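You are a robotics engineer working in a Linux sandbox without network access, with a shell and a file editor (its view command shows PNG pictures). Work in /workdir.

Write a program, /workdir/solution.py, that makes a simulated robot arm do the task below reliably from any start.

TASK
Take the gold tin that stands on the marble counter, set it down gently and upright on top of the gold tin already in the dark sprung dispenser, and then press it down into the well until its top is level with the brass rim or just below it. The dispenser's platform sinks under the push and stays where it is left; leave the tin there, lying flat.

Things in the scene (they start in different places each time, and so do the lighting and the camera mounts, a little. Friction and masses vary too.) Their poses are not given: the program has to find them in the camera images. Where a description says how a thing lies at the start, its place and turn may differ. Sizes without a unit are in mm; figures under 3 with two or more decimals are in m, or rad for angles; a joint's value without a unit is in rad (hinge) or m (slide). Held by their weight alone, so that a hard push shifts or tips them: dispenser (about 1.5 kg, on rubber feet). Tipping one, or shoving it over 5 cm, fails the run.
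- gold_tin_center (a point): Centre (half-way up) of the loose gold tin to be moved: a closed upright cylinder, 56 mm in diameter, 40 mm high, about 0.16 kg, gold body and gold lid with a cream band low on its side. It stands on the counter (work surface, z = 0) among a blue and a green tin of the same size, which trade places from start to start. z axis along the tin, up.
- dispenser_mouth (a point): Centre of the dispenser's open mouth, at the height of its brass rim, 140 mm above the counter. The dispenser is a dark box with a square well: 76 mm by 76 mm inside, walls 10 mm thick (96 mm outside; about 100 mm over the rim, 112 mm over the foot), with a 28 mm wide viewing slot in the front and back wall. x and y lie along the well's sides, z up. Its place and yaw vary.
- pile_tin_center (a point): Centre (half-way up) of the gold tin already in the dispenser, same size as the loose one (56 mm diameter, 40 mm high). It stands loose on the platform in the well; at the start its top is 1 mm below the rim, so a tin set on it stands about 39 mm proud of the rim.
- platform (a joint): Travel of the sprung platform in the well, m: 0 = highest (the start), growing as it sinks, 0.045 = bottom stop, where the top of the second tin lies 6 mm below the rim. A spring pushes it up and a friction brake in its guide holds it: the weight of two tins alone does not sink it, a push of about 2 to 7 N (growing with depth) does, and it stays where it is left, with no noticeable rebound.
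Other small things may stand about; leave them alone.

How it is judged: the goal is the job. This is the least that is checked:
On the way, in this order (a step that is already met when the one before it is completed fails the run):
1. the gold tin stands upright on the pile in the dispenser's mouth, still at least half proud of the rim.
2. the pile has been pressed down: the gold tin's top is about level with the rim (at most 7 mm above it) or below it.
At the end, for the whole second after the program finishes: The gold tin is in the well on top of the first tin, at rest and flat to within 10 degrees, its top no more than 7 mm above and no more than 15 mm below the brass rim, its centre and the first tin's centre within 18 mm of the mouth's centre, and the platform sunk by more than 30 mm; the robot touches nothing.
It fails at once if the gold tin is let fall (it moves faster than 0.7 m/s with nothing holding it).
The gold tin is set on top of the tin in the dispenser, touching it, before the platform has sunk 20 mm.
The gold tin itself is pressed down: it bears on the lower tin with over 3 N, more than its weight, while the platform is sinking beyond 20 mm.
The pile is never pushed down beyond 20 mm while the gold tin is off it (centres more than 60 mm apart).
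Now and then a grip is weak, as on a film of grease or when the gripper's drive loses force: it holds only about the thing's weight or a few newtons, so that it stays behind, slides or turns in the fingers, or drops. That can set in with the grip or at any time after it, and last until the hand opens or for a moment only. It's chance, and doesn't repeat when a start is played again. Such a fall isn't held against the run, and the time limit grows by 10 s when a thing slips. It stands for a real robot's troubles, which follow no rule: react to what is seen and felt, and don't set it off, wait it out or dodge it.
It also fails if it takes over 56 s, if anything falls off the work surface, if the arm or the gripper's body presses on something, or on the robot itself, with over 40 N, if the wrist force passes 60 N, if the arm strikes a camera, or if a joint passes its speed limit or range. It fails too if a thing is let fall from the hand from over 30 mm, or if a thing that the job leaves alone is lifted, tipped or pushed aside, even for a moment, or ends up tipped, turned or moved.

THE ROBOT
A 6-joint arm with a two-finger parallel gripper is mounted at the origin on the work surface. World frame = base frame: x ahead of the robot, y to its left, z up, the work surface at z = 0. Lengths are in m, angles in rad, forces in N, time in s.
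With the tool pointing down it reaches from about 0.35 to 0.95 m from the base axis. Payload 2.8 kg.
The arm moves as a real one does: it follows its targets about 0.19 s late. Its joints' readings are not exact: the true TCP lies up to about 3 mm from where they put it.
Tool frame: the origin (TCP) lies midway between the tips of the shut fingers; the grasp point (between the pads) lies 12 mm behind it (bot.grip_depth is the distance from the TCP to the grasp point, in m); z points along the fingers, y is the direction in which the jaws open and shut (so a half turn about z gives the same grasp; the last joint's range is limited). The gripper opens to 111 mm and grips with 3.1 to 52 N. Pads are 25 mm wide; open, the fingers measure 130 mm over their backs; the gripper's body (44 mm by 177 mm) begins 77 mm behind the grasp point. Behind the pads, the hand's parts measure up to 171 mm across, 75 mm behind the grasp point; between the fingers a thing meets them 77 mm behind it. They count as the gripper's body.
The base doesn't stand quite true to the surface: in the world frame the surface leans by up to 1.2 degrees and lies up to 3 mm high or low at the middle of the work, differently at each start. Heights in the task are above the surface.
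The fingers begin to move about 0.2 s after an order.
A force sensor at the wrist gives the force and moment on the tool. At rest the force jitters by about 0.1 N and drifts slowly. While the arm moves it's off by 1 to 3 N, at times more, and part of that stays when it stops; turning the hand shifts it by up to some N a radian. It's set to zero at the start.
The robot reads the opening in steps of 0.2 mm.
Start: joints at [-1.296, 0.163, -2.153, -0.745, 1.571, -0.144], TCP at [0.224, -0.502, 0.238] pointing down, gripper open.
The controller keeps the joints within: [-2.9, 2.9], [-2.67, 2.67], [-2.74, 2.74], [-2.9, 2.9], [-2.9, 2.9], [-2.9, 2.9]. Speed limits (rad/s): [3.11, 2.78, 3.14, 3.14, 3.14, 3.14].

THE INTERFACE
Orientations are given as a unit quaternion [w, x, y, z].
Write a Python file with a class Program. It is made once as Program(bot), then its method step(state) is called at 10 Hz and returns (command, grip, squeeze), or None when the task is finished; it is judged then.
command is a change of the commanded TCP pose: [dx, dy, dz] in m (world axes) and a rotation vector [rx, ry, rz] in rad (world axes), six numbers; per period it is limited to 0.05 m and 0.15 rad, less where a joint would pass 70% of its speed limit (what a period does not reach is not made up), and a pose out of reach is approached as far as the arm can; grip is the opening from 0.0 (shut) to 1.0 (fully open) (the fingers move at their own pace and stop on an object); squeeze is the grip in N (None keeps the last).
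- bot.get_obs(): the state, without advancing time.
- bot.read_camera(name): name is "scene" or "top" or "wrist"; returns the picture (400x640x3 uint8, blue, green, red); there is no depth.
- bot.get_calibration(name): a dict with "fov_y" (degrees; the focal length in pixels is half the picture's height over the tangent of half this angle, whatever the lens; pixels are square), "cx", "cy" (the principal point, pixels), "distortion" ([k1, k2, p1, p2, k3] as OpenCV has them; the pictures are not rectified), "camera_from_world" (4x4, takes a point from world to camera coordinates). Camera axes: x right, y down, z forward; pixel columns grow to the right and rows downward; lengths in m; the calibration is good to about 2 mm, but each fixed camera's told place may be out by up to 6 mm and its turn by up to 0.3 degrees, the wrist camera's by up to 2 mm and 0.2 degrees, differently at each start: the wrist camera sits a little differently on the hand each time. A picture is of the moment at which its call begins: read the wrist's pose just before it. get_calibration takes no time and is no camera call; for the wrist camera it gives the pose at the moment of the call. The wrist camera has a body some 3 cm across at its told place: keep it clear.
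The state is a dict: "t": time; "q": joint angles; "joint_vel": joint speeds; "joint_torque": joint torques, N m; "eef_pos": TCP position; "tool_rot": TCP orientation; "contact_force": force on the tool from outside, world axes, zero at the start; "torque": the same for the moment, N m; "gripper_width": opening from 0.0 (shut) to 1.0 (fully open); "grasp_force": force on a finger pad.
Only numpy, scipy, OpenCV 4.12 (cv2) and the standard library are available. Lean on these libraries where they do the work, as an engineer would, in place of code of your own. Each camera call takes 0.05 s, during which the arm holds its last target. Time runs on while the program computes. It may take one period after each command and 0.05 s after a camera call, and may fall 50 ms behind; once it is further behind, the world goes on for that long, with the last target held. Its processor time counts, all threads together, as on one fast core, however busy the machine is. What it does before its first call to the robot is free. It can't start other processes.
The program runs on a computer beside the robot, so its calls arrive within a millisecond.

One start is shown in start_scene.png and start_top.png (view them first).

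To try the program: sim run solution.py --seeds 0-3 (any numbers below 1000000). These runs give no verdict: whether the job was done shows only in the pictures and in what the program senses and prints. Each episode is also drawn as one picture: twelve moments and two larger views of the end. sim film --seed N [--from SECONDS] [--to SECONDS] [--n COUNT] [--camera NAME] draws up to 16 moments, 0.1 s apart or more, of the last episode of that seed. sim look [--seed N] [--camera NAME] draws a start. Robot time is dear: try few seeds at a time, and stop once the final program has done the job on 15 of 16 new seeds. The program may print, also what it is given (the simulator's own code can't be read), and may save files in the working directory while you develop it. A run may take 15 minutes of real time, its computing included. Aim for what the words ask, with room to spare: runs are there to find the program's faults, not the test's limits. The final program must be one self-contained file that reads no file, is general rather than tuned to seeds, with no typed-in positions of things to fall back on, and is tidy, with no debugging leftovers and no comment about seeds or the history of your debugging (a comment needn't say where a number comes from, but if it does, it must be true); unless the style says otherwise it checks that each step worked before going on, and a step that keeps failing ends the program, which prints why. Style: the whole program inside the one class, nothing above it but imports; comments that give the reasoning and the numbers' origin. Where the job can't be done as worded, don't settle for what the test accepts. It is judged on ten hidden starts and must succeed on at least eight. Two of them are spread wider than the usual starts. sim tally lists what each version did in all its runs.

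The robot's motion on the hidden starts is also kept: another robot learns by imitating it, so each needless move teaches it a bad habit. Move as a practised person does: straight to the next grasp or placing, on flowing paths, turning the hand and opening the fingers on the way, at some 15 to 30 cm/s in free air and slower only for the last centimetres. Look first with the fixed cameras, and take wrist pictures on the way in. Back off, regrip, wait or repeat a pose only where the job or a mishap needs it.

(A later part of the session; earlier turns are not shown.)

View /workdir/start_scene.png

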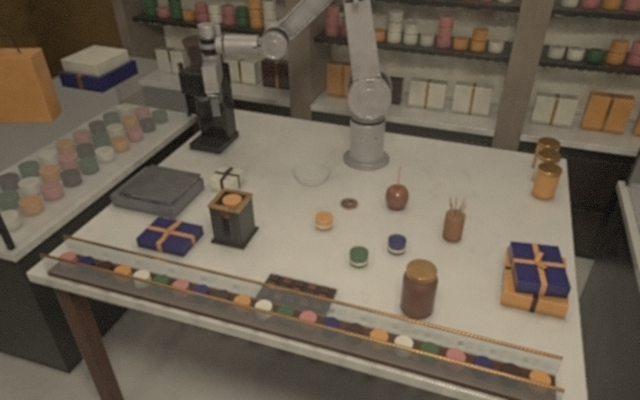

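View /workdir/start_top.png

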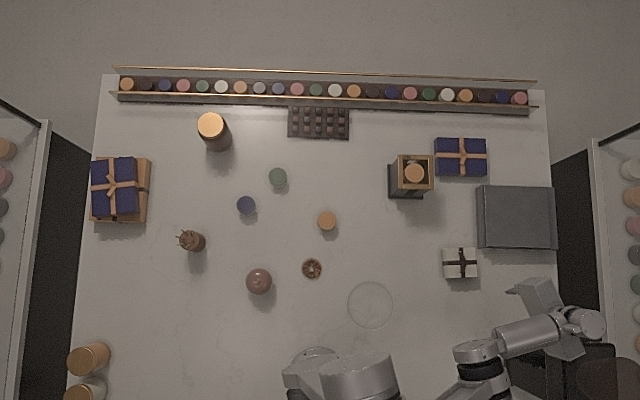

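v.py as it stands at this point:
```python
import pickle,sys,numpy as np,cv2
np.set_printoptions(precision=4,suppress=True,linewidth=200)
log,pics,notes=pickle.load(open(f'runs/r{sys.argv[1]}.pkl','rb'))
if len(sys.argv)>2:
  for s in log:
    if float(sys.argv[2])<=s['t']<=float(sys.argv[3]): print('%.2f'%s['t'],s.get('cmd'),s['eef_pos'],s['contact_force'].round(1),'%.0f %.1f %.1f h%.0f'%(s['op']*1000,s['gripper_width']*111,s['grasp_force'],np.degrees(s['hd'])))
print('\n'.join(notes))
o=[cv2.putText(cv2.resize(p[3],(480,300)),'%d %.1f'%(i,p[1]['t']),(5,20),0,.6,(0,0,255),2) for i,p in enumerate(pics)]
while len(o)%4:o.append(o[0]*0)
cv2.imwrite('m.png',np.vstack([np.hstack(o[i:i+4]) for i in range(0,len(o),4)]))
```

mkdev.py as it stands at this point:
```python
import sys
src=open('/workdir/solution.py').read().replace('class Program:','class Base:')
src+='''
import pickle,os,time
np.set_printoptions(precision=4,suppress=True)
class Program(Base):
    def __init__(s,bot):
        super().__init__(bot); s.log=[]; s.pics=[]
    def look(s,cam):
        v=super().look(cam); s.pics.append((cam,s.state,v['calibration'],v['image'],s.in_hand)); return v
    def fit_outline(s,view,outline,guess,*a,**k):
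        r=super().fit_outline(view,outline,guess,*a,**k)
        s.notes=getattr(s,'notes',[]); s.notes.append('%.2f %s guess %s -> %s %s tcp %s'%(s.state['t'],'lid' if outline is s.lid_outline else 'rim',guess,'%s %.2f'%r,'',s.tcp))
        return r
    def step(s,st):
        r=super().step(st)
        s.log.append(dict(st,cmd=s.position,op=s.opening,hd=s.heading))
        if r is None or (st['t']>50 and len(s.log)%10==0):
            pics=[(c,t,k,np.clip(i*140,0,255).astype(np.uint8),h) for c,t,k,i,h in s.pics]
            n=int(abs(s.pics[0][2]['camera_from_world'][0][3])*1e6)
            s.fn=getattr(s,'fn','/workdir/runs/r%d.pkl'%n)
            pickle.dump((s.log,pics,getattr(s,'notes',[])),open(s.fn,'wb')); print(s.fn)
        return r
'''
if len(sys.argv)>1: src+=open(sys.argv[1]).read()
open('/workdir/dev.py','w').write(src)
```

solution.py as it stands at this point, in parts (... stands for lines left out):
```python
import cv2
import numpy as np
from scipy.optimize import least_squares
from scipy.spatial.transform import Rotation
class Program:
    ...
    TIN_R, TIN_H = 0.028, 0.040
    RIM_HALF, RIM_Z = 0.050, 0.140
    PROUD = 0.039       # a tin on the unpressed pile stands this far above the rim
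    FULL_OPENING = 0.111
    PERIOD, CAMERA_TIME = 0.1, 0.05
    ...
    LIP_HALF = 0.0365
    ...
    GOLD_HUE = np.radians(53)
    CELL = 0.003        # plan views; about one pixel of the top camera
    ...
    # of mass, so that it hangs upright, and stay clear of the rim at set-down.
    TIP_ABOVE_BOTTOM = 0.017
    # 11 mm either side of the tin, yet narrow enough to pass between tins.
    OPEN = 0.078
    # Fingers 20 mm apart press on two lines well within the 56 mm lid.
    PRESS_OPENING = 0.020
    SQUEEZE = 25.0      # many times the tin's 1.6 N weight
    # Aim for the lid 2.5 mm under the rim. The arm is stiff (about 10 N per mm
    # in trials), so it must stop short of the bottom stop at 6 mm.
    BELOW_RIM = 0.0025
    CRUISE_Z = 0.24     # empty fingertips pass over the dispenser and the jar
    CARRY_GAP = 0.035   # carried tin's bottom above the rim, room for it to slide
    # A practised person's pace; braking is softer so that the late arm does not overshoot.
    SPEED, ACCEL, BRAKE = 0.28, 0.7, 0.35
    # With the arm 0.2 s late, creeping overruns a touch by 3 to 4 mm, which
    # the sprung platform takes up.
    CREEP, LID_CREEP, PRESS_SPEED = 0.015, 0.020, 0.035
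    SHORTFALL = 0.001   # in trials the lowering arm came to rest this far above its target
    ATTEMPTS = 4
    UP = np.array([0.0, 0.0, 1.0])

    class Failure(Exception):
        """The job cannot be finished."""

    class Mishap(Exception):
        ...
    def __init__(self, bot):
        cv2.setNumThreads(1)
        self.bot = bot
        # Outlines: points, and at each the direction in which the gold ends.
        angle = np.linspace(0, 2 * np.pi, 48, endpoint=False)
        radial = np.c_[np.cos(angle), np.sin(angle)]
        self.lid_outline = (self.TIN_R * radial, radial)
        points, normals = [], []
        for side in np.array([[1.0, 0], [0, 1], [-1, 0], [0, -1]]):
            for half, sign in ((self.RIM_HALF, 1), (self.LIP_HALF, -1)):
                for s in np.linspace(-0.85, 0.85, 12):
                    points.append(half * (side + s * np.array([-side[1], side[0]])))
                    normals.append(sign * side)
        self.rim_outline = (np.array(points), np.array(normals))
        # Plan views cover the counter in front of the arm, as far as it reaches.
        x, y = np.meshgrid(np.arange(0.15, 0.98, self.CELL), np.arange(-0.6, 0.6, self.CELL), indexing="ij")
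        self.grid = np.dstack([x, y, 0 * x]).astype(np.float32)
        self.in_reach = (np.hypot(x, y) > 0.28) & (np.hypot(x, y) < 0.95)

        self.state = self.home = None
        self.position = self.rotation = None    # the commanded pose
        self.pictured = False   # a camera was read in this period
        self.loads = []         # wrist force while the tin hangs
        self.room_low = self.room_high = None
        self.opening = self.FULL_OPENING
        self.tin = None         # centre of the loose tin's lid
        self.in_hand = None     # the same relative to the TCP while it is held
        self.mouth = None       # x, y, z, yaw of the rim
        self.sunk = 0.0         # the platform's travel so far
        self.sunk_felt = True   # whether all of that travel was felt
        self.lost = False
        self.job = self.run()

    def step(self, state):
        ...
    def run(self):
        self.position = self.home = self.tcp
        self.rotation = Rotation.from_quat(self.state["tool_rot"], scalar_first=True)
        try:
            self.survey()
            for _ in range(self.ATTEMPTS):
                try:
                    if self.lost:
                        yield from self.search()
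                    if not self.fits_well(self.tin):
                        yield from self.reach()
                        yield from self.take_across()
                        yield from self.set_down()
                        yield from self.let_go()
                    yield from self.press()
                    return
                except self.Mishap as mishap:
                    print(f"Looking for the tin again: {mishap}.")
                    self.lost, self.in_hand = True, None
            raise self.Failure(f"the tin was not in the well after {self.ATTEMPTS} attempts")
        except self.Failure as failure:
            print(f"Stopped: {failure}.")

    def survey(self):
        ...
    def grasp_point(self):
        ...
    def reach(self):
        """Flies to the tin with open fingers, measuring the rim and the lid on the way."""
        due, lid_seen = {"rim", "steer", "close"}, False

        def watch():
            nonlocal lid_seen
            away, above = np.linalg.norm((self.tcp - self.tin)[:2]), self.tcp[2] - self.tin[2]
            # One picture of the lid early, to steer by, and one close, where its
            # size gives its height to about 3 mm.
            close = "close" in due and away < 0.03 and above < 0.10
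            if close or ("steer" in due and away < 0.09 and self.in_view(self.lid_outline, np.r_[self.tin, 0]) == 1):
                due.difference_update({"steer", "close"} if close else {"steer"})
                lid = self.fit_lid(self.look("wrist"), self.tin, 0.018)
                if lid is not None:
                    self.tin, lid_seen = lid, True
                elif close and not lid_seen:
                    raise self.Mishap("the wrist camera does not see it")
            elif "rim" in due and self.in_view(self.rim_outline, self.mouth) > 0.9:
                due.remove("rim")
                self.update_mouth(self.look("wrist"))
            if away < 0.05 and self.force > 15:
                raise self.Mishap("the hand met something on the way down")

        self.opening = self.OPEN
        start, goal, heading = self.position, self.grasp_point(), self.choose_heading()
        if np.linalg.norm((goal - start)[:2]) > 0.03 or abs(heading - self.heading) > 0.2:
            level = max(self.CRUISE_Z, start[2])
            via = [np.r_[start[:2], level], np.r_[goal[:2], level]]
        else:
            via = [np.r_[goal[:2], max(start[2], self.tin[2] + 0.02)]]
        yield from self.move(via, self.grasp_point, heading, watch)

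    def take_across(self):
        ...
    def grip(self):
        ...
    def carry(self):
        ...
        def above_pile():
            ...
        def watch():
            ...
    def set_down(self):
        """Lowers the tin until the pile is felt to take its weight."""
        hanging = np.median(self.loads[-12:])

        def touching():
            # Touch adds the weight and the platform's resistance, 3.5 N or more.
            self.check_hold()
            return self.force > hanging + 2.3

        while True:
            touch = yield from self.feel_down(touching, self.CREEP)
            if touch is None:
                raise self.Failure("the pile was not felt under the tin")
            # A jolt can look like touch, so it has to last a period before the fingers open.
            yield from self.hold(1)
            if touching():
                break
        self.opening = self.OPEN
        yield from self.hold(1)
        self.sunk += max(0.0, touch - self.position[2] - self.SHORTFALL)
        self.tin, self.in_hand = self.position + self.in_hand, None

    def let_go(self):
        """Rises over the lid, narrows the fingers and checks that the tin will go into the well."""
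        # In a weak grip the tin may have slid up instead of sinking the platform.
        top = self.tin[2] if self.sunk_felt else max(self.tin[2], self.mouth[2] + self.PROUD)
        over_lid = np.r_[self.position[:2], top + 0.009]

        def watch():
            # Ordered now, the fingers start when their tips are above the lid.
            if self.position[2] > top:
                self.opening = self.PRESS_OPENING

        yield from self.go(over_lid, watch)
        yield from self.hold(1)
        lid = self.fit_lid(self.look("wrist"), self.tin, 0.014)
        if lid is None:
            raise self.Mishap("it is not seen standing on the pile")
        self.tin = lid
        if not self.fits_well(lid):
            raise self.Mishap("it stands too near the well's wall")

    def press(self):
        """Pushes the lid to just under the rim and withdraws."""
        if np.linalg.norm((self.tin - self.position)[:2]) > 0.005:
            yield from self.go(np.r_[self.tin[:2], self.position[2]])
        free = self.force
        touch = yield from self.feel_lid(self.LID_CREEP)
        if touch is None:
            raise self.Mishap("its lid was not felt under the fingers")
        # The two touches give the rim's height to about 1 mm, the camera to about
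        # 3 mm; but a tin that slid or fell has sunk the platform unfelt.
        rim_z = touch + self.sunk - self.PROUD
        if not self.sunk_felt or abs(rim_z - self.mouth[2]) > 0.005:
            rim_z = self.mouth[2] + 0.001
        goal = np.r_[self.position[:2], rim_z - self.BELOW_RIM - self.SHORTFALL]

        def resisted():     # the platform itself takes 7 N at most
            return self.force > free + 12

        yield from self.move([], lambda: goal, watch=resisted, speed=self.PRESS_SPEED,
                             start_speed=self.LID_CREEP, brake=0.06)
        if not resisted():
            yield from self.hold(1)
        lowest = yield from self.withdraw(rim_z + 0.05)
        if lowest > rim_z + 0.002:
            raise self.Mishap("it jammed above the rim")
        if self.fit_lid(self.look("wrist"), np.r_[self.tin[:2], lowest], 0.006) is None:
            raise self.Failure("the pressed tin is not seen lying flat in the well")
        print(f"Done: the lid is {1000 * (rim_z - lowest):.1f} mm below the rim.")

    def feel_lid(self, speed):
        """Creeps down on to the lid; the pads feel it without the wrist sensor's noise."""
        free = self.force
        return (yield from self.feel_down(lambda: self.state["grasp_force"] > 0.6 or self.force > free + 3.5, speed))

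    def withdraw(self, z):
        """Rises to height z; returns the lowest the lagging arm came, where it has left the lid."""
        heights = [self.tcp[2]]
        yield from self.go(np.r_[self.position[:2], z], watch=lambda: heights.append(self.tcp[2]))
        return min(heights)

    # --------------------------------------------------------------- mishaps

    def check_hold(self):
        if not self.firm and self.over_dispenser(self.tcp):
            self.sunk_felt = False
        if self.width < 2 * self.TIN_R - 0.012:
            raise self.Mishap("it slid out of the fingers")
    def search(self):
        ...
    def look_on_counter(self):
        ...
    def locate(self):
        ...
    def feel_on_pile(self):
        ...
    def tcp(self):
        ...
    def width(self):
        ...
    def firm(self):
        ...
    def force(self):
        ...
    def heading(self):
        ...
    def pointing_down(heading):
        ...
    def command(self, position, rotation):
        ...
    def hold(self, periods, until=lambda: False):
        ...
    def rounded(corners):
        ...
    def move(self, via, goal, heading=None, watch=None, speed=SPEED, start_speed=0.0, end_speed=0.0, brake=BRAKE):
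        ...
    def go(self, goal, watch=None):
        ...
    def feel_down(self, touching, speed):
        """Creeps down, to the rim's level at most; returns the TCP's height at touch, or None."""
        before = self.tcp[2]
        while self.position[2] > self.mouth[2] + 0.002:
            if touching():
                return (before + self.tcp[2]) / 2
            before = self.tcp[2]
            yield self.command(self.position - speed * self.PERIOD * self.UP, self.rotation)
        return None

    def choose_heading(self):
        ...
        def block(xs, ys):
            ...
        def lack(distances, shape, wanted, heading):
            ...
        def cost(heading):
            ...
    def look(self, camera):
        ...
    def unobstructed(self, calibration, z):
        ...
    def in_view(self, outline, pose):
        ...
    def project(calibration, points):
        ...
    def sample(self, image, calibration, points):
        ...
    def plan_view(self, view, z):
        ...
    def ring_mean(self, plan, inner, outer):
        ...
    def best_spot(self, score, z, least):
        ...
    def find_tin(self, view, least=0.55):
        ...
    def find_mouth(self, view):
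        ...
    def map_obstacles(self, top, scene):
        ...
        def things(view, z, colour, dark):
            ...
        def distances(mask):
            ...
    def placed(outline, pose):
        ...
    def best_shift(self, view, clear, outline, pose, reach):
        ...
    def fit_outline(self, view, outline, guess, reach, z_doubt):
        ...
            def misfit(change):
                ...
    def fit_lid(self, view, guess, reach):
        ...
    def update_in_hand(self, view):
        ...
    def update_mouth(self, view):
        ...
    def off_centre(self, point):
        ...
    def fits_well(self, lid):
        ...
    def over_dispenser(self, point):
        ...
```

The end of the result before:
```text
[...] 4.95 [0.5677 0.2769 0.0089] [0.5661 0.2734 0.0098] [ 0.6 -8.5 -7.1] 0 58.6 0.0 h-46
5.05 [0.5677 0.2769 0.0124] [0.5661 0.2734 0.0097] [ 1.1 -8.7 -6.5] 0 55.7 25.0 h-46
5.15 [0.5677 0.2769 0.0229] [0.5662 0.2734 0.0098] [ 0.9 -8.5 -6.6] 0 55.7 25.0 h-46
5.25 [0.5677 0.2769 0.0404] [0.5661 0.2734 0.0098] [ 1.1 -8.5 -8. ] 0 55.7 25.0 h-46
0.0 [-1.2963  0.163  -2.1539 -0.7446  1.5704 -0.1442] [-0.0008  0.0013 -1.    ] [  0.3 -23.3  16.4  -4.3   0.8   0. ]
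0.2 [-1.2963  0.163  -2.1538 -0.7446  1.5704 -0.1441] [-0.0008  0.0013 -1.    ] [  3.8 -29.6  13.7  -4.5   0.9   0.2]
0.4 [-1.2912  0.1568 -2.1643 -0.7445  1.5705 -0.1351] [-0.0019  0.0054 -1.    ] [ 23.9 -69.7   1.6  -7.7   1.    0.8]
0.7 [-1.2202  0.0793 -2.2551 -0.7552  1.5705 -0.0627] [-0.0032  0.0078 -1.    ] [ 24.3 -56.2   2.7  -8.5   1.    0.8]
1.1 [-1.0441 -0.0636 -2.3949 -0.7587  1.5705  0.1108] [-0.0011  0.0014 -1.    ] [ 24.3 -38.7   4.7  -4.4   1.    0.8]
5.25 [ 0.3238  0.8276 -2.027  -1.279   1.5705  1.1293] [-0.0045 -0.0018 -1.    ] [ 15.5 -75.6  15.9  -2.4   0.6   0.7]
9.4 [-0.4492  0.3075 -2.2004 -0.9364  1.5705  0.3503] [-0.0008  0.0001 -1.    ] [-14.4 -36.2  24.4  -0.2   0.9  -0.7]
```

```bash
cd /workdir; python3 v.py 23757 5.2 7.6 | grep -v guess; python3 - <<'E'
import pickle,cv2,numpy as np
log,pics,notes=pickle.load(open('runs/r23757.pkl','rb'))
cv2.imwrite('m.png',np.hstack([cv2.resize(p[3][150:340,200:400],None,fx=2.4,fy=2.4,interpolation=2) for p in pics if p[4] is not None]+[cv2.resize(pics[-2][3][150:340,200:400],None,fx=2.4,fy=2.4,interpolation=2)]))
E
```

View /workdir/m.png

```text
5.25 [0.5677 0.2769 0.0404] [0.5661 0.2734 0.0098] [ 1.1 -8.5 -8. ] 0 55.7 25.0 h-46
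5.35 [0.5677 0.2769 0.0649] [0.5663 0.2734 0.0128] [ 0.2 -8.7 -8.4] 0 55.7 25.0 h-46
5.45 [0.5667 0.2726 0.1066] [0.5675 0.2738 0.0243] [-0.6 -7.4 -8. ] 0 55.7 25.0 h-46
5.60 [0.566  0.2645 0.1333] [0.5706 0.2748 0.0545] [-0.3 -8.4 -8.2] 0 55.7 15.4 h-46
5.70 [0.5649 0.2511 0.1563] [0.5683 0.2741 0.0769] [-1.8 -8.  -9.9] 0 55.5 25.0 h-46
5.80 [0.5634 0.2328 0.1739] [0.5675 0.2723 0.1079] [-0.1 -6.9 -9.1] 0 55.5 25.0 h-46
5.90 [0.5614 0.2094 0.1867] [0.5675 0.264  0.1371] [ -0.7 -10.5  -8.6] 0 55.5 25.0 h-46
6.00 [0.5592 0.1825 0.1941] [0.5665 0.2496 0.1595] [  1.3 -10.   -9.1] 0 55.5 25.0 h-46
6.10 [0.5569 0.1548 0.1969] [0.5649 0.2301 0.176 ] [  1.7 -10.2  -7.5] 0 55.5 25.0 h-46
6.20 [0.5545 0.1269 0.1971] [0.5631 0.2063 0.1877] [ 2.  -9.4 -7.8] 0 55.5 25.0 h-46
6.30 [0.5522 0.099  0.1971] [0.5612 0.1799 0.1946] [ 0.1 -8.2 -8.2] 0 55.5 25.0 h-46
6.40 [0.5499 0.0711 0.1971] [0.5588 0.1524 0.1973] [-0.5 -9.7 -8.1] 0 55.5 25.0 h-46
6.50 [0.5476 0.0432 0.1971] [0.5553 0.1244 0.1966] [ 2.  -7.6 -8.5] 0 55.5 25.0 h-46
6.60 [0.5452 0.0153 0.1971] [0.5519 0.0964 0.1955] [ 1.3 -8.8 -9.6] 0 55.5 25.0 h-46
6.70 [ 0.5429 -0.0126  0.1971] [0.5499 0.0686 0.1956] [ 2.4 -6.6 -8.3] 0 55.5 25.0 h-46
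6.80 [ 0.5406 -0.0405  0.1971] [0.5477 0.0407 0.1957] [  2.9 -10.8  -7.7] 0 55.5 25.0 h-46
6.90 [ 0.5382 -0.0684  0.1967] [0.5456 0.0128 0.1958] [ 1.9 -9.2 -9.7] 0 55.5 25.0 h-46
7.00 [ 0.536  -0.095   0.1956] [ 0.5435 -0.0151  0.1958] [-0.6 -6.9 -7.7] 0 55.5 25.0 h-46
7.10 [ 0.5341 -0.1181  0.1937] [ 0.5413 -0.043   0.1957] [  1.4 -10.2  -8.1] 0 55.5 25.0 h-46
7.20 [ 0.5336 -0.1483  0.1916] [ 0.5389 -0.0701  0.1961] [ 0.  -8.6 -8.4] 0 55.5 25.0 h-46
7.35 [ 0.533  -0.1626  0.1877] [ 0.5341 -0.1037  0.1954] [ 1.1 -7.8 -8.5] 0 55.5 25.0 h-46
7.45 [ 0.5323 -0.171   0.1809] [ 0.532  -0.1238  0.193 ] [ 1.8 -8.1 -9.9] 0 55.5 25.0 h-46
7.55 [ 0.5326 -0.172   0.172 ] [ 0.5315 -0.1436  0.1902] [ 2.  -8.9 -9.3] 0 55.5 25.0 h-46
```

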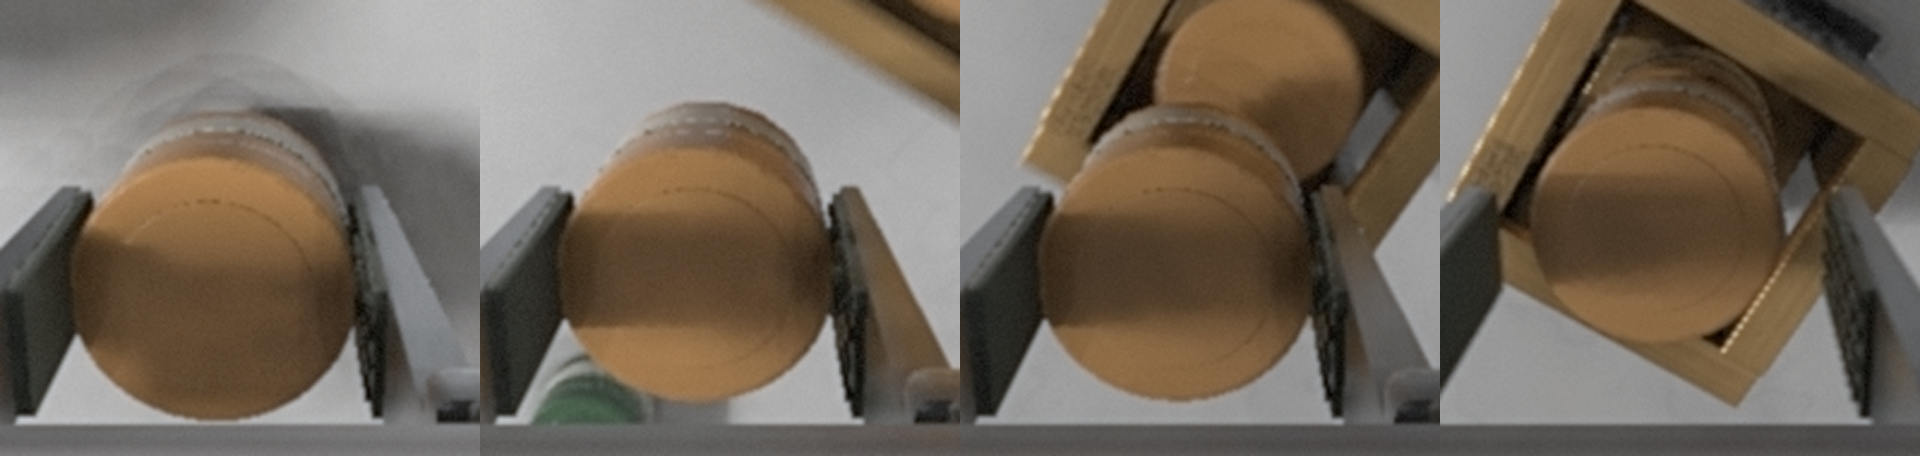

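```bash
cd /workdir; python3 - <<'E'
s=open('solution.py').read()
def rep(a,b):
    global s
    assert s.count(a)==1,(a,s.count(a))
    s=s.replace(a,b)
rep('''    SHORTFALL = 0.001   # in trials the lowering arm came to rest this far above its target
''','')
rep('''        self.lost = False
        self.job''','''        self.shortfall = 0.0    # how far above its target the lowered arm comes to rest
        self.lost = False
        self.job''')
rep('''                        yield from self.set_down()
                        yield from self.let_go()
''','''                        touch = yield from self.set_down()
                        yield from self.let_go(touch)
''')
a=s.index('''        self.opening = self.OPEN
        yield from self.hold(1)
        self.sunk +=''');b=s.index('        lid = self.fit_lid(self.look("wrist"), self.tin, 0.014)')
s=s[:a].replace('''            if touching():
                break
''','''            if touching():
                return touch
''')+'''
    def let_go(self, touch):
        """Opens, rises over the lid, narrows the fingers and checks that the tin will go into the well."""
        self.opening = self.OPEN
        yield from self.hold(1)
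        offset, self.in_hand = self.in_hand, None
        self.tin = self.tcp + offset
        # In a weak grip the tin may have slid up instead of sinking the platform.
        top = self.tin[2] if self.sunk_felt else max(self.tin[2], self.mouth[2] + self.PROUD)

        def narrow():
            # Ordered now, the fingers start when their tips are above the lid.
            if self.position[2] > top:
                self.opening = self.PRESS_OPENING

        lowest = yield from self.withdraw(top + 0.009, narrow)
        self.sunk += max(0.0, touch - lowest)
        self.tin[2] = lowest + offset[2]
        yield from self.hold(1)
'''+s[b:]
rep('''until the pile is felt to take its weight."""''','''until the pile is felt to take its weight; returns the TCP's height at touch."""''')
rep('self.BELOW_RIM - self.SHORTFALL','self.BELOW_RIM - self.shortfall')
a=s.index('    def withdraw');b=s.index('    # --------------------------------------------------------------- mishaps')
s=s[:a]+'''    def withdraw(self, z, meanwhile=lambda: None):
        """Rises to height z; returns the lowest that the late arm came before it rose."""
        target, heights = self.position[2], [self.tcp[2]]

        def watch():
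            heights.append(self.tcp[2])
            meanwhile()

        yield from self.go(np.r_[self.position[:2], z], watch)
        # In trials this was 1 to 4 mm, depending on the start.
        self.shortfall = float(np.clip(min(heights) - target, 0, 0.006))
        return min(heights)

'''+s[b:]
rep('''    # Aim for the lid 2.5 mm under''','''    # Aim for the lid 2 mm under''');rep('BELOW_RIM = 0.0025','BELOW_RIM = 0.002')
rep('''        due, lid_seen = {"rim", "steer", "close"}, False
''','''        due, lid_seen, loads = {"rim", "steer", "close"}, False, []
''')
rep('''            if away < 0.05 and self.force > 15:
''','''            # The sensor's zero is not to be trusted, so compare with the flight so far.
            loads.append(self.force)
            if away < 0.05 and self.force > np.median(loads) + 12:
''')
open('solution.py','w').write(s)
E
sim run solution.py --seeds 2001 | grep -v -E "printed:|drawn"; python3 mkdev.py inj.py; sim run dev.py --seeds 2 | grep -v -E "printed:|drawn"
```

```text
seed 2001: ran (14.0 s)
  peaks (forces smoothed over 0.04 s; joint_speed as a share of its limit): {'wrist_N': 12.87, 'joint_speed': 0.27}
    Done: the lid is 1.5 mm below the rim.
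1 run
seed 2: stopped at 6.96 s: the force at the wrist passed 60 N (6.96 s)
  peaks (forces smoothed over 0.04 s; joint_speed as a share of its limit): {'wrist_N': 67.91, 'joint_speed': 0.28}
    The grip feels weak; gripping again.
1 run
```

```bash
cd /workdir; sim film --seed 2 --from 4.3 --to 6.96 --n 16 --camera wrist; sim film --seed 2 --from 4.3 --to 6.96 --n 12 --camera scene
```

```text
picture: /workdir/pics/part_3_2.png
picture: /workdir/pics/part_4_2.png
```

View /workdir/pics/part_3_2.png

View /workdir/pics/part_4_2.png

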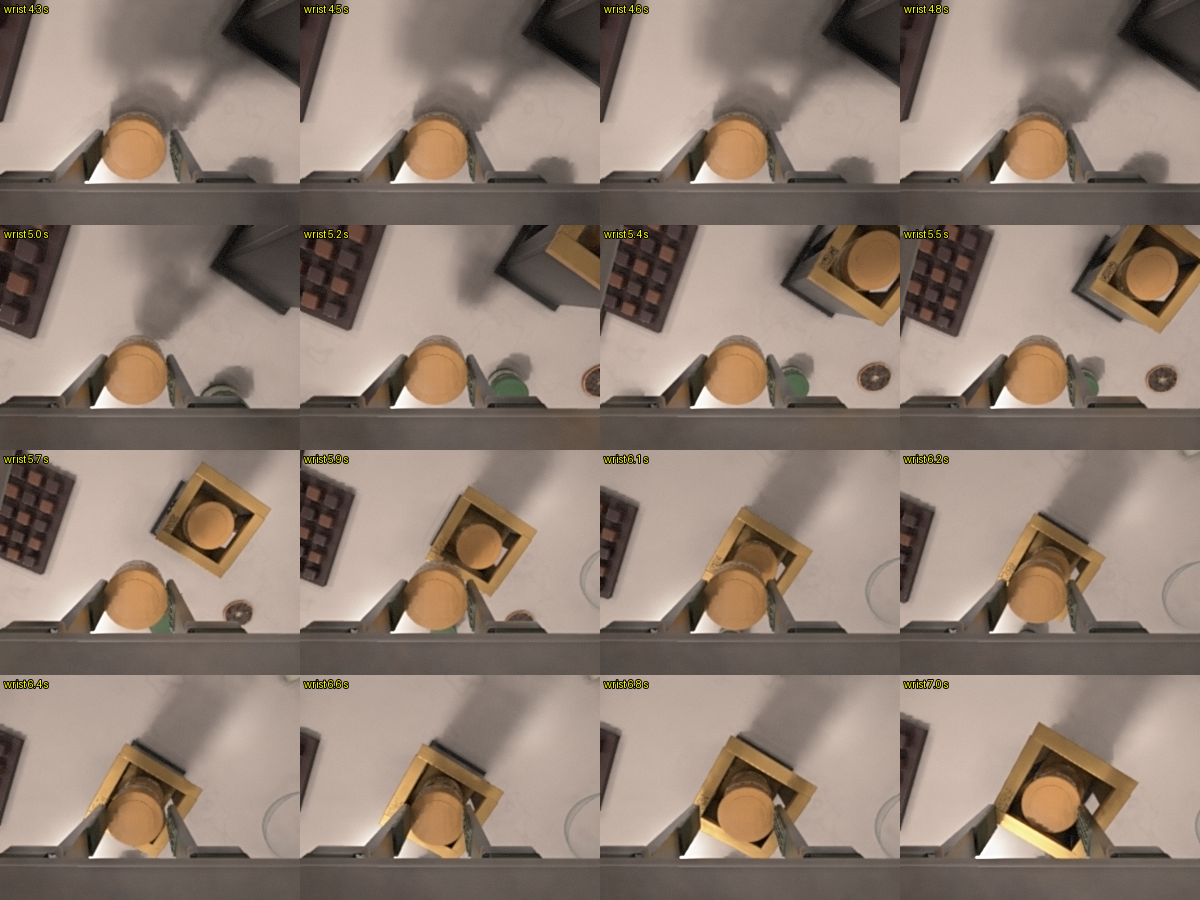

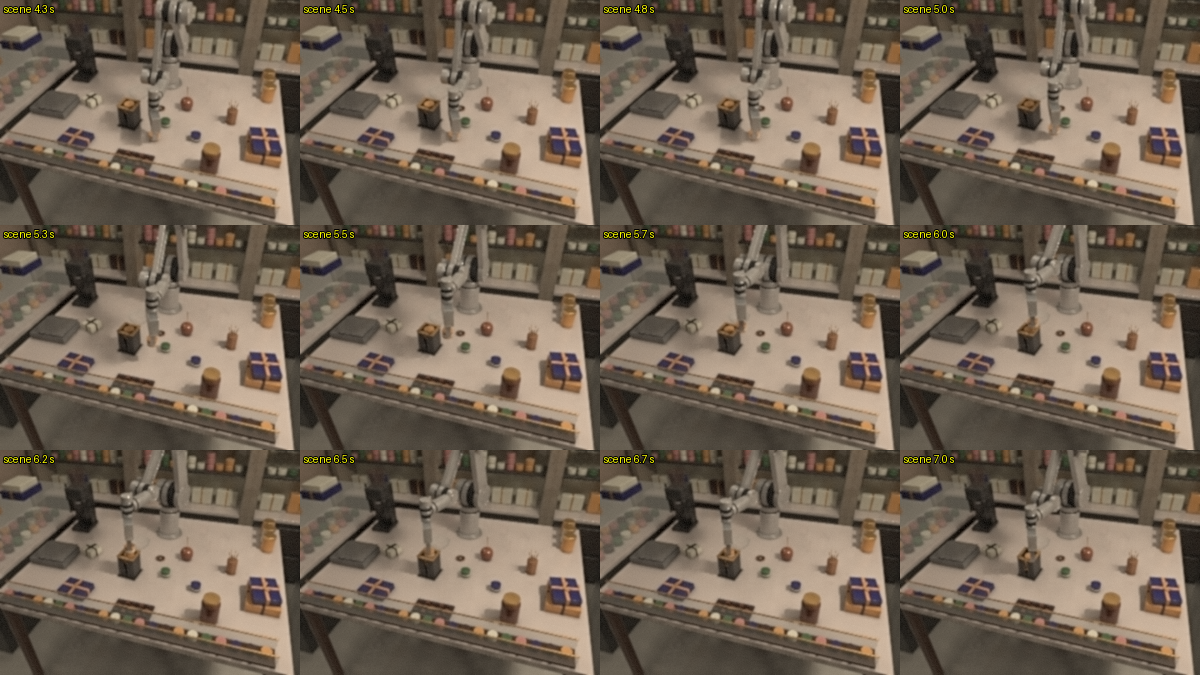

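```bash
cd /workdir; echo '        return np.linalg.norm((s.position-s.mouth[:3])[:2])<.05' >> inj.py; python3 mkdev.py inj.py; sim run dev.py --seeds 2-3 | grep -v -E "printed:|drawn|pkl"; md5sum solution.py; sim run solution.py --seeds 3000-3007 | grep -v -E "printed:|drawn"
```

```text
seed 2: ran (12.5 s)
  peaks (forces smoothed over 0.04 s; joint_speed as a share of its limit): {'wrist_N': 5.31, 'joint_speed': 0.28}
    Done: the lid is 2.5 mm below the rim.
seed 3: ran (24.55 s)
  peaks (forces smoothed over 0.04 s; joint_speed as a share of its limit): {'wrist_N': 5.0, 'joint_speed': 0.32}
    Looking for the tin again: it slid out of the fingers.
    Done: the lid is 2.4 mm below the rim.
2 run
2eb4493d6fb5f954bae0c32d2f45bdb6  solution.py
seed 3000: ran (14.42 s, 0.07 s of it while the program computed)
  peaks (forces smoothed over 0.04 s; joint_speed as a share of its limit): {'wrist_N': 5.23, 'joint_speed': 0.28}
    Done: the lid is 2.4 mm below the rim.
seed 3001: ran (13.72 s, 0.17 s of it while the program computed)
  peaks (forces smoothed over 0.04 s; joint_speed as a share of its limit): {'wrist_N': 4.81, 'joint_speed': 0.28}
    Done: the lid is 2.4 mm below the rim.
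seed 3002: ran (13.52 s, 0.23 s of it while the program computed)
  peaks (forces smoothed over 0.04 s; joint_speed as a share of its limit): {'wrist_N': 6.62, 'joint_speed': 0.41}
    Done: the lid is 2.3 mm below the rim.
seed 3003: ran (13.37 s, 0.07 s of it while the program computed)
  peaks (forces smoothed over 0.04 s; joint_speed as a share of its limit): {'wrist_N': 5.39, 'joint_speed': 0.31}
    Done: the lid is 2.3 mm below the rim.
seed 3004: ran (13.4 s)
  peaks (forces smoothed over 0.04 s; joint_speed as a share of its limit): {'wrist_N': 5.88, 'joint_speed': 0.26}
    Done: the lid is 2.6 mm below the rim.
seed 3005: ran (12.72 s, 0.32 s of it while the program computed)
  peaks (forces smoothed over 0.04 s; joint_speed as a share of its limit): {'wrist_N': 5.32, 'joint_speed': 0.32}
    Done: the lid is 2.5 mm below the rim.
seed 3006: ran (13.6 s, 0.45 s of it while the program computed)
  peaks (forces smoothed over 0.04 s; joint_speed as a share of its limit): {'wrist_N': 5.49, 'joint_speed': 0.33}
    Done: the lid is 2.5 mm below the rim.
seed 3007: ran (12.77 s, 0.38 s of it while the program computed)
  peaks (forces smoothed over 0.04 s; joint_speed as a share of its limit): {'wrist_N': 5.14, 'joint_speed': 0.28}
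    Done: the lid is 2.2 mm below the rim.
8 run
```

```bash
cd /workdir; sim run solution.py --seeds 3008-3015 | grep -v -E "printed:|drawn"; python3 - <<'E'
import cv2,glob,numpy as np
w=[];t=[]
for s in range(3000,3016):
    f=glob.glob(f'pics/film_*_{s}.png')
    if not f:continue
    im=cv2.imread(f[0]);w.append(cv2.putText(im[775:1075,130:430].copy(),str(s),(4,18),0,.6,(0,0,255),2))
    a,b=im[0:225,0:300],im[450:675,900:1200];t.append(np.hstack([a[60:210],b[60:210],cv2.absdiff(a,b)[60:210]*3]))
while len(w)<16:w.append(w[0]*0);t.append(t[0]*0)
cv2.imwrite('m.png',np.vstack([np.hstack(w[i:i+4]) for i in range(0,16,4)]))
cv2.imwrite('m2.png',np.vstack([np.hstack(t[i:i+2]) for i in range(0,16,2)]))
E
```

View /workdir/m.png

View /workdir/m2.png

```text
seed 3008: ran (13.78 s, 0.28 s of it while the program computed)
  peaks (forces smoothed over 0.04 s; joint_speed as a share of its limit): {'wrist_N': 5.9, 'joint_speed': 0.3}
    Done: the lid is 2.4 mm below the rim.
seed 3009: ran (12.97 s, 0.12 s of it while the program computed)
  peaks (forces smoothed over 0.04 s; joint_speed as a share of its limit): {'wrist_N': 5.38, 'joint_speed': 0.31}
    Done: the lid is 2.7 mm below the rim.
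seed 3010: ran (13.44 s, 0.24 s of it while the program computed)
  peaks (forces smoothed over 0.04 s; joint_speed as a share of its limit): {'wrist_N': 5.36, 'joint_speed': 0.3}
    Done: the lid is 2.4 mm below the rim.
seed 3011: ran (12.43 s, 0.13 s of it while the program computed)
  peaks (forces smoothed over 0.04 s; joint_speed as a share of its limit): {'wrist_N': 5.75, 'joint_speed': 0.26}
    Done: the lid is 2.5 mm below the rim.
seed 3012: ran (14.0 s)
  peaks (forces smoothed over 0.04 s; joint_speed as a share of its limit): {'wrist_N': 5.61, 'joint_speed': 0.33}
    Done: the lid is 2.7 mm below the rim.
seed 3013: ran (15.5 s)
  peaks (forces smoothed over 0.04 s; joint_speed as a share of its limit): {'wrist_N': 5.24, 'joint_speed': 0.3}
    Looking for the tin again: it slid out of the fingers.
    Done: the lid is 2.4 mm below the rim.
seed 3014: ran (14.2 s)
  peaks (forces smoothed over 0.04 s; joint_speed as a share of its limit): {'wrist_N': 5.86, 'joint_speed': 0.25}
    Done: the lid is 2.6 mm below the rim.
seed 3015: ran (13.27 s, 0.17 s of it while the program computed)
  peaks (forces smoothed over 0.04 s; joint_speed as a share of its limit): {'wrist_N': 5.68, 'joint_speed': 0.32}
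    Done: the lid is 2.5 mm below the rim.
8 run
```

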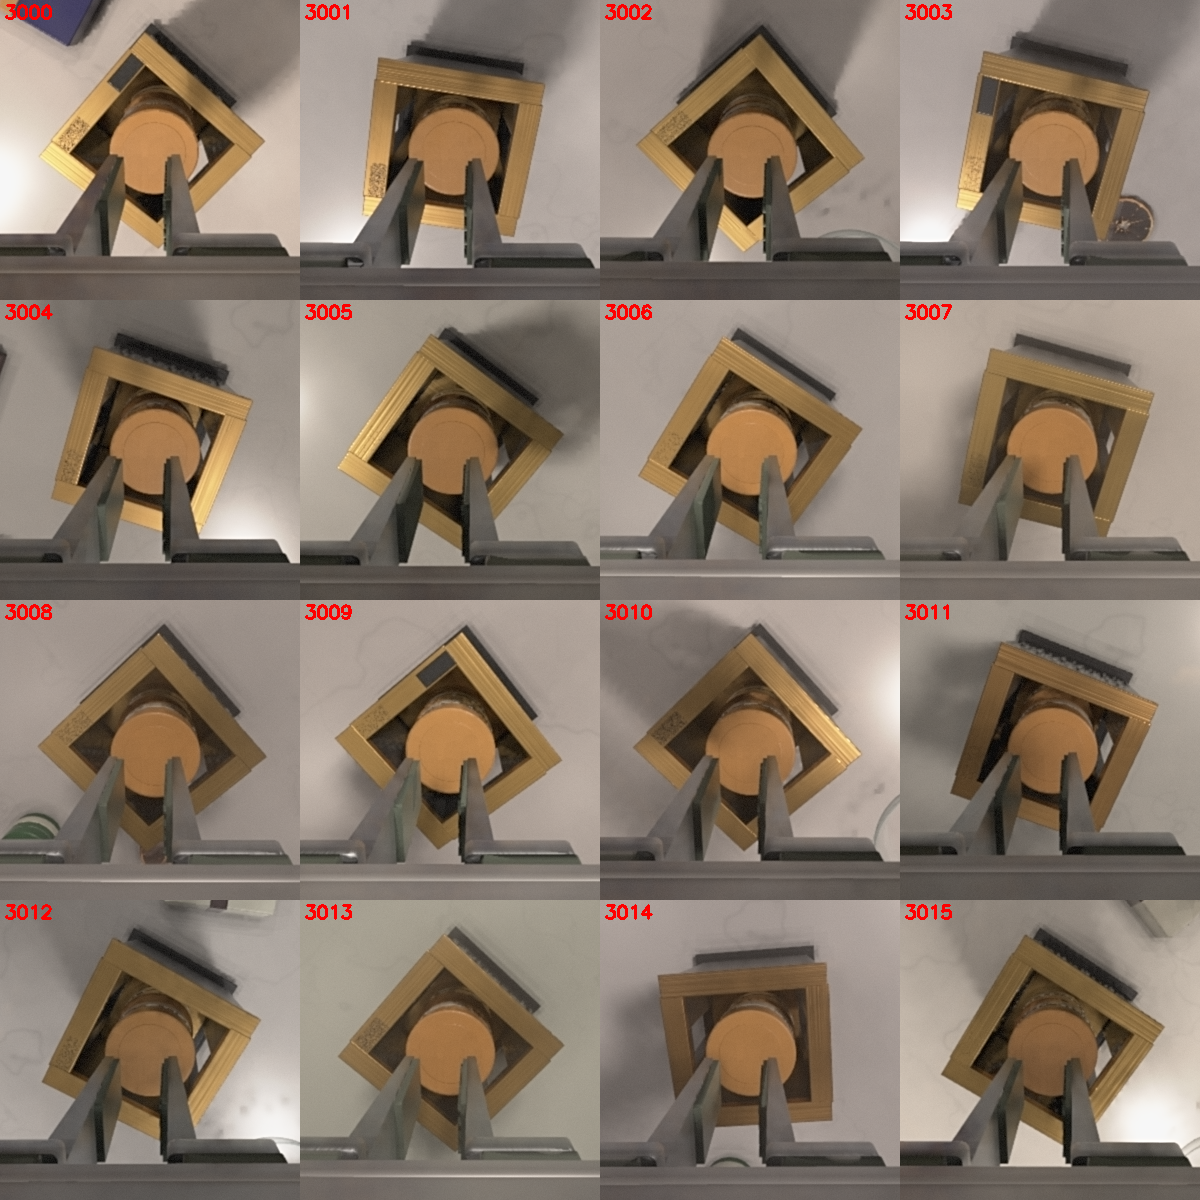

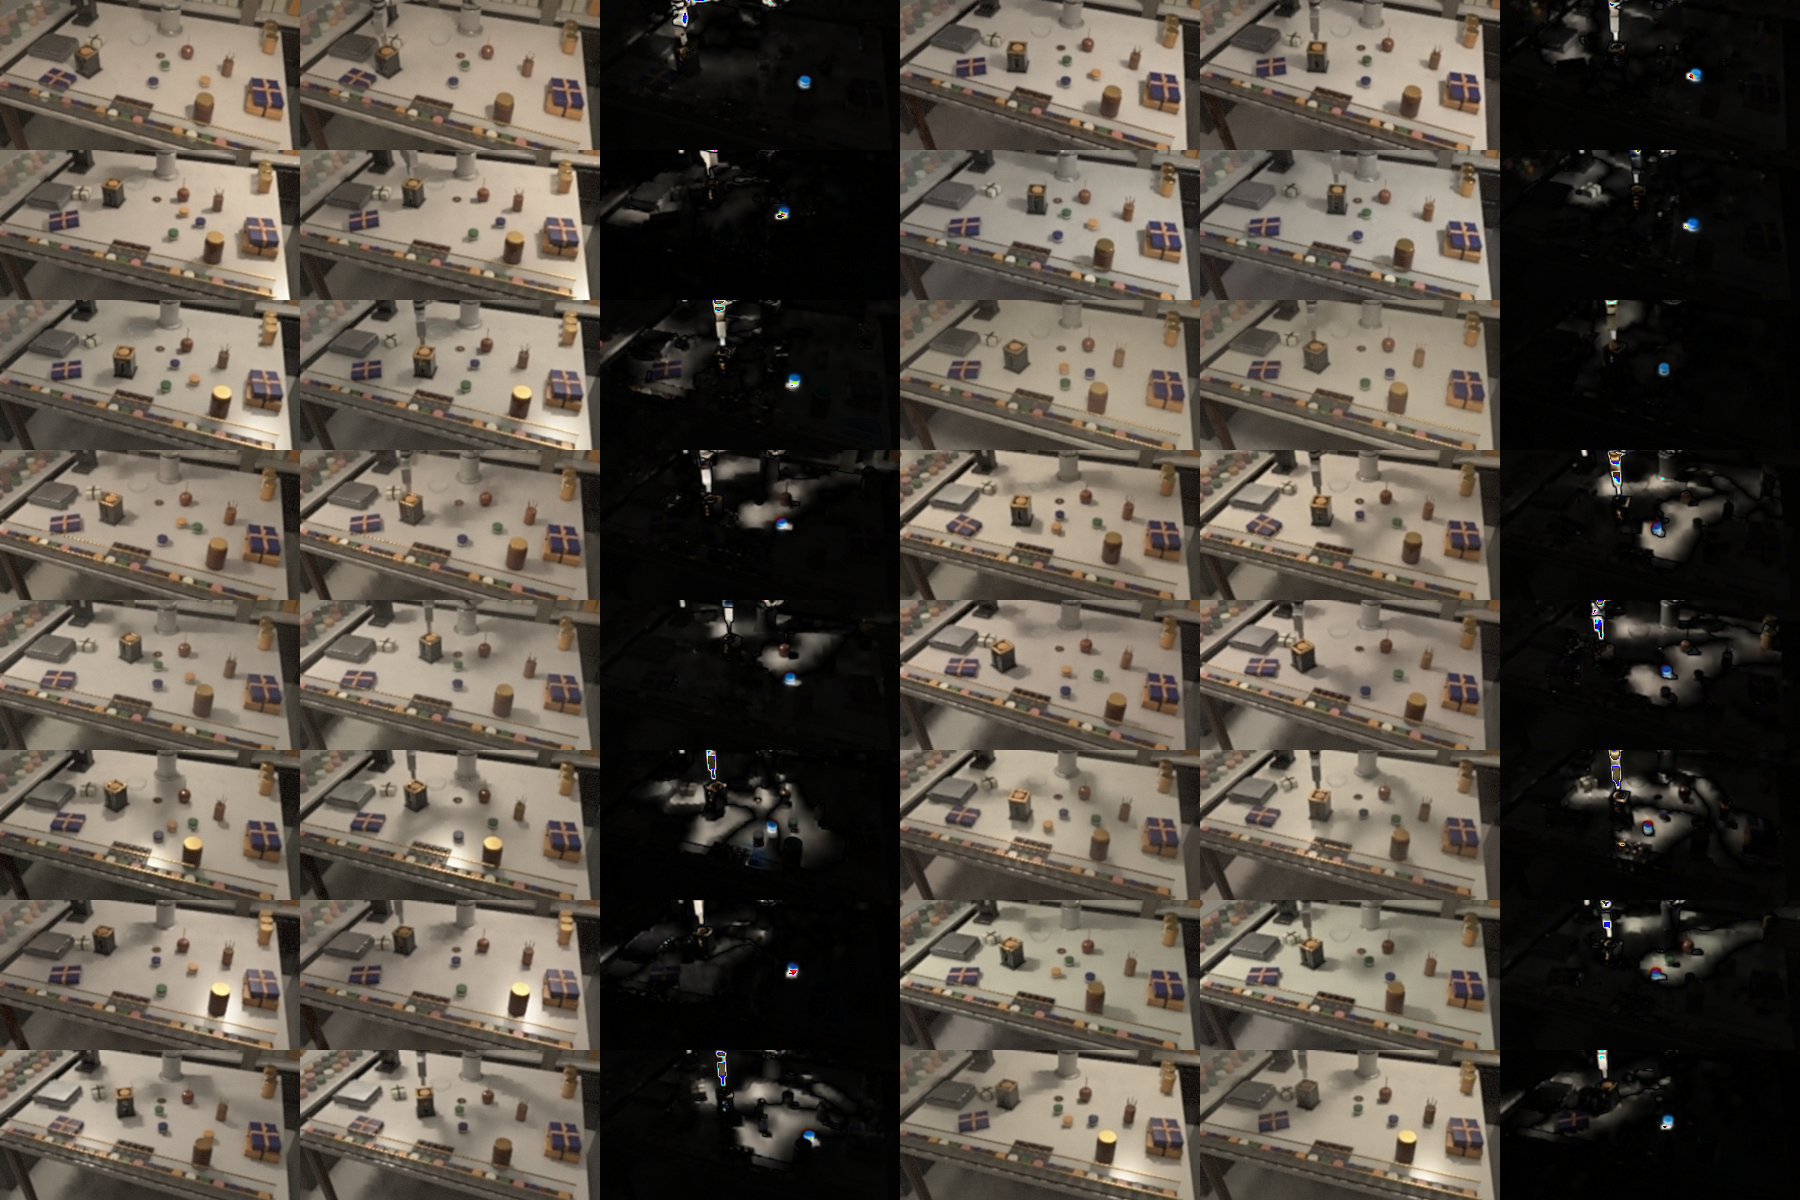

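```bash
cd /workdir; md5sum solution.py; grep -n -i -E "dbg|seed|open\(" solution.py; wc -l solution.py; sim tally | tail -40; sim film --seed 3013 --from 4 --to 8 --n 12 --camera wrist
```

```text
2eb4493d6fb5f954bae0c32d2f45bdb6  solution.py
758 solution.py
versions 1-4: 19 runs
version 5, dev.py: 7 runs, on seeds 4-10; peak wrist force 7 N, highest fall 0 mm, largest shift of a thing to be left alone 0 mm
version 6, dev.py: 4 runs, on seeds 0-3; peak wrist force 6 N, highest fall 139 mm, largest shift of a thing to be left alone 0 mm
version 7, dev.py: 4 runs, on seeds 1-4; peak wrist force 10 N, highest fall 152 mm, largest shift of a thing to be left alone 0 mm
version 8, dev.py: 4 runs, on seeds 513,517,519,545; peak wrist force 7 N, highest fall 0 mm, largest shift of a thing to be left alone 0 mm
version 9, dev.py: 1 runs, on seeds 10; peak wrist force 6 N, highest fall 6 mm, largest shift of a thing to be left alone 0 mm
version 10, solution.py: 8 runs, on seeds 1000-1007; peak wrist force 7 N, highest fall 0 mm, largest shift of a thing to be left alone 0 mm
version 11, dev.py: 2 runs, on seeds 1000-1001; peak wrist force 6 N, highest fall 0 mm, largest shift of a thing to be left alone 0 mm
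version 12, solution.py: 14 runs, on seeds 2001-2014; peak wrist force 13 N, highest fall 0 mm, largest shift of a thing to be left alone 0 mm
version 13, dev.py: 1 runs, on seeds 2001; peak wrist force 13 N, highest fall 0 mm, largest shift of a thing to be left alone 0 mm
version 14, solution.py as it stands: 17 runs, on seeds 2001,3000-3015; peak wrist force 13 N, highest fall 0 mm, largest shift of a thing to be left alone 0 mm
version 15, dev.py: 1 runs, on seeds 2; peak wrist force 68 N, highest fall 13 mm, largest shift of a thing to be left alone 0 mm
version 16, dev.py: 2 runs, on seeds 2-3; peak wrist force 5 N, highest fall 138 mm, largest shift of a thing to be left alone 0 mm
picture: /workdir/pics/part_5_3013.png
```

View /workdir/pics/part_5_3013.png

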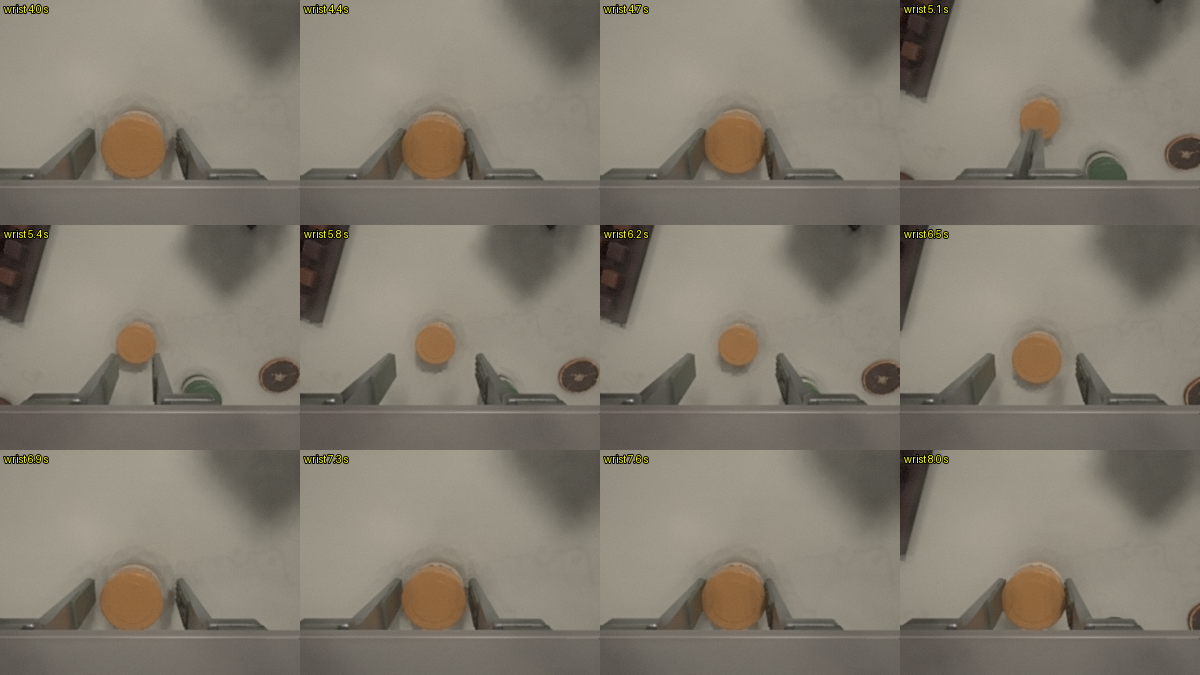

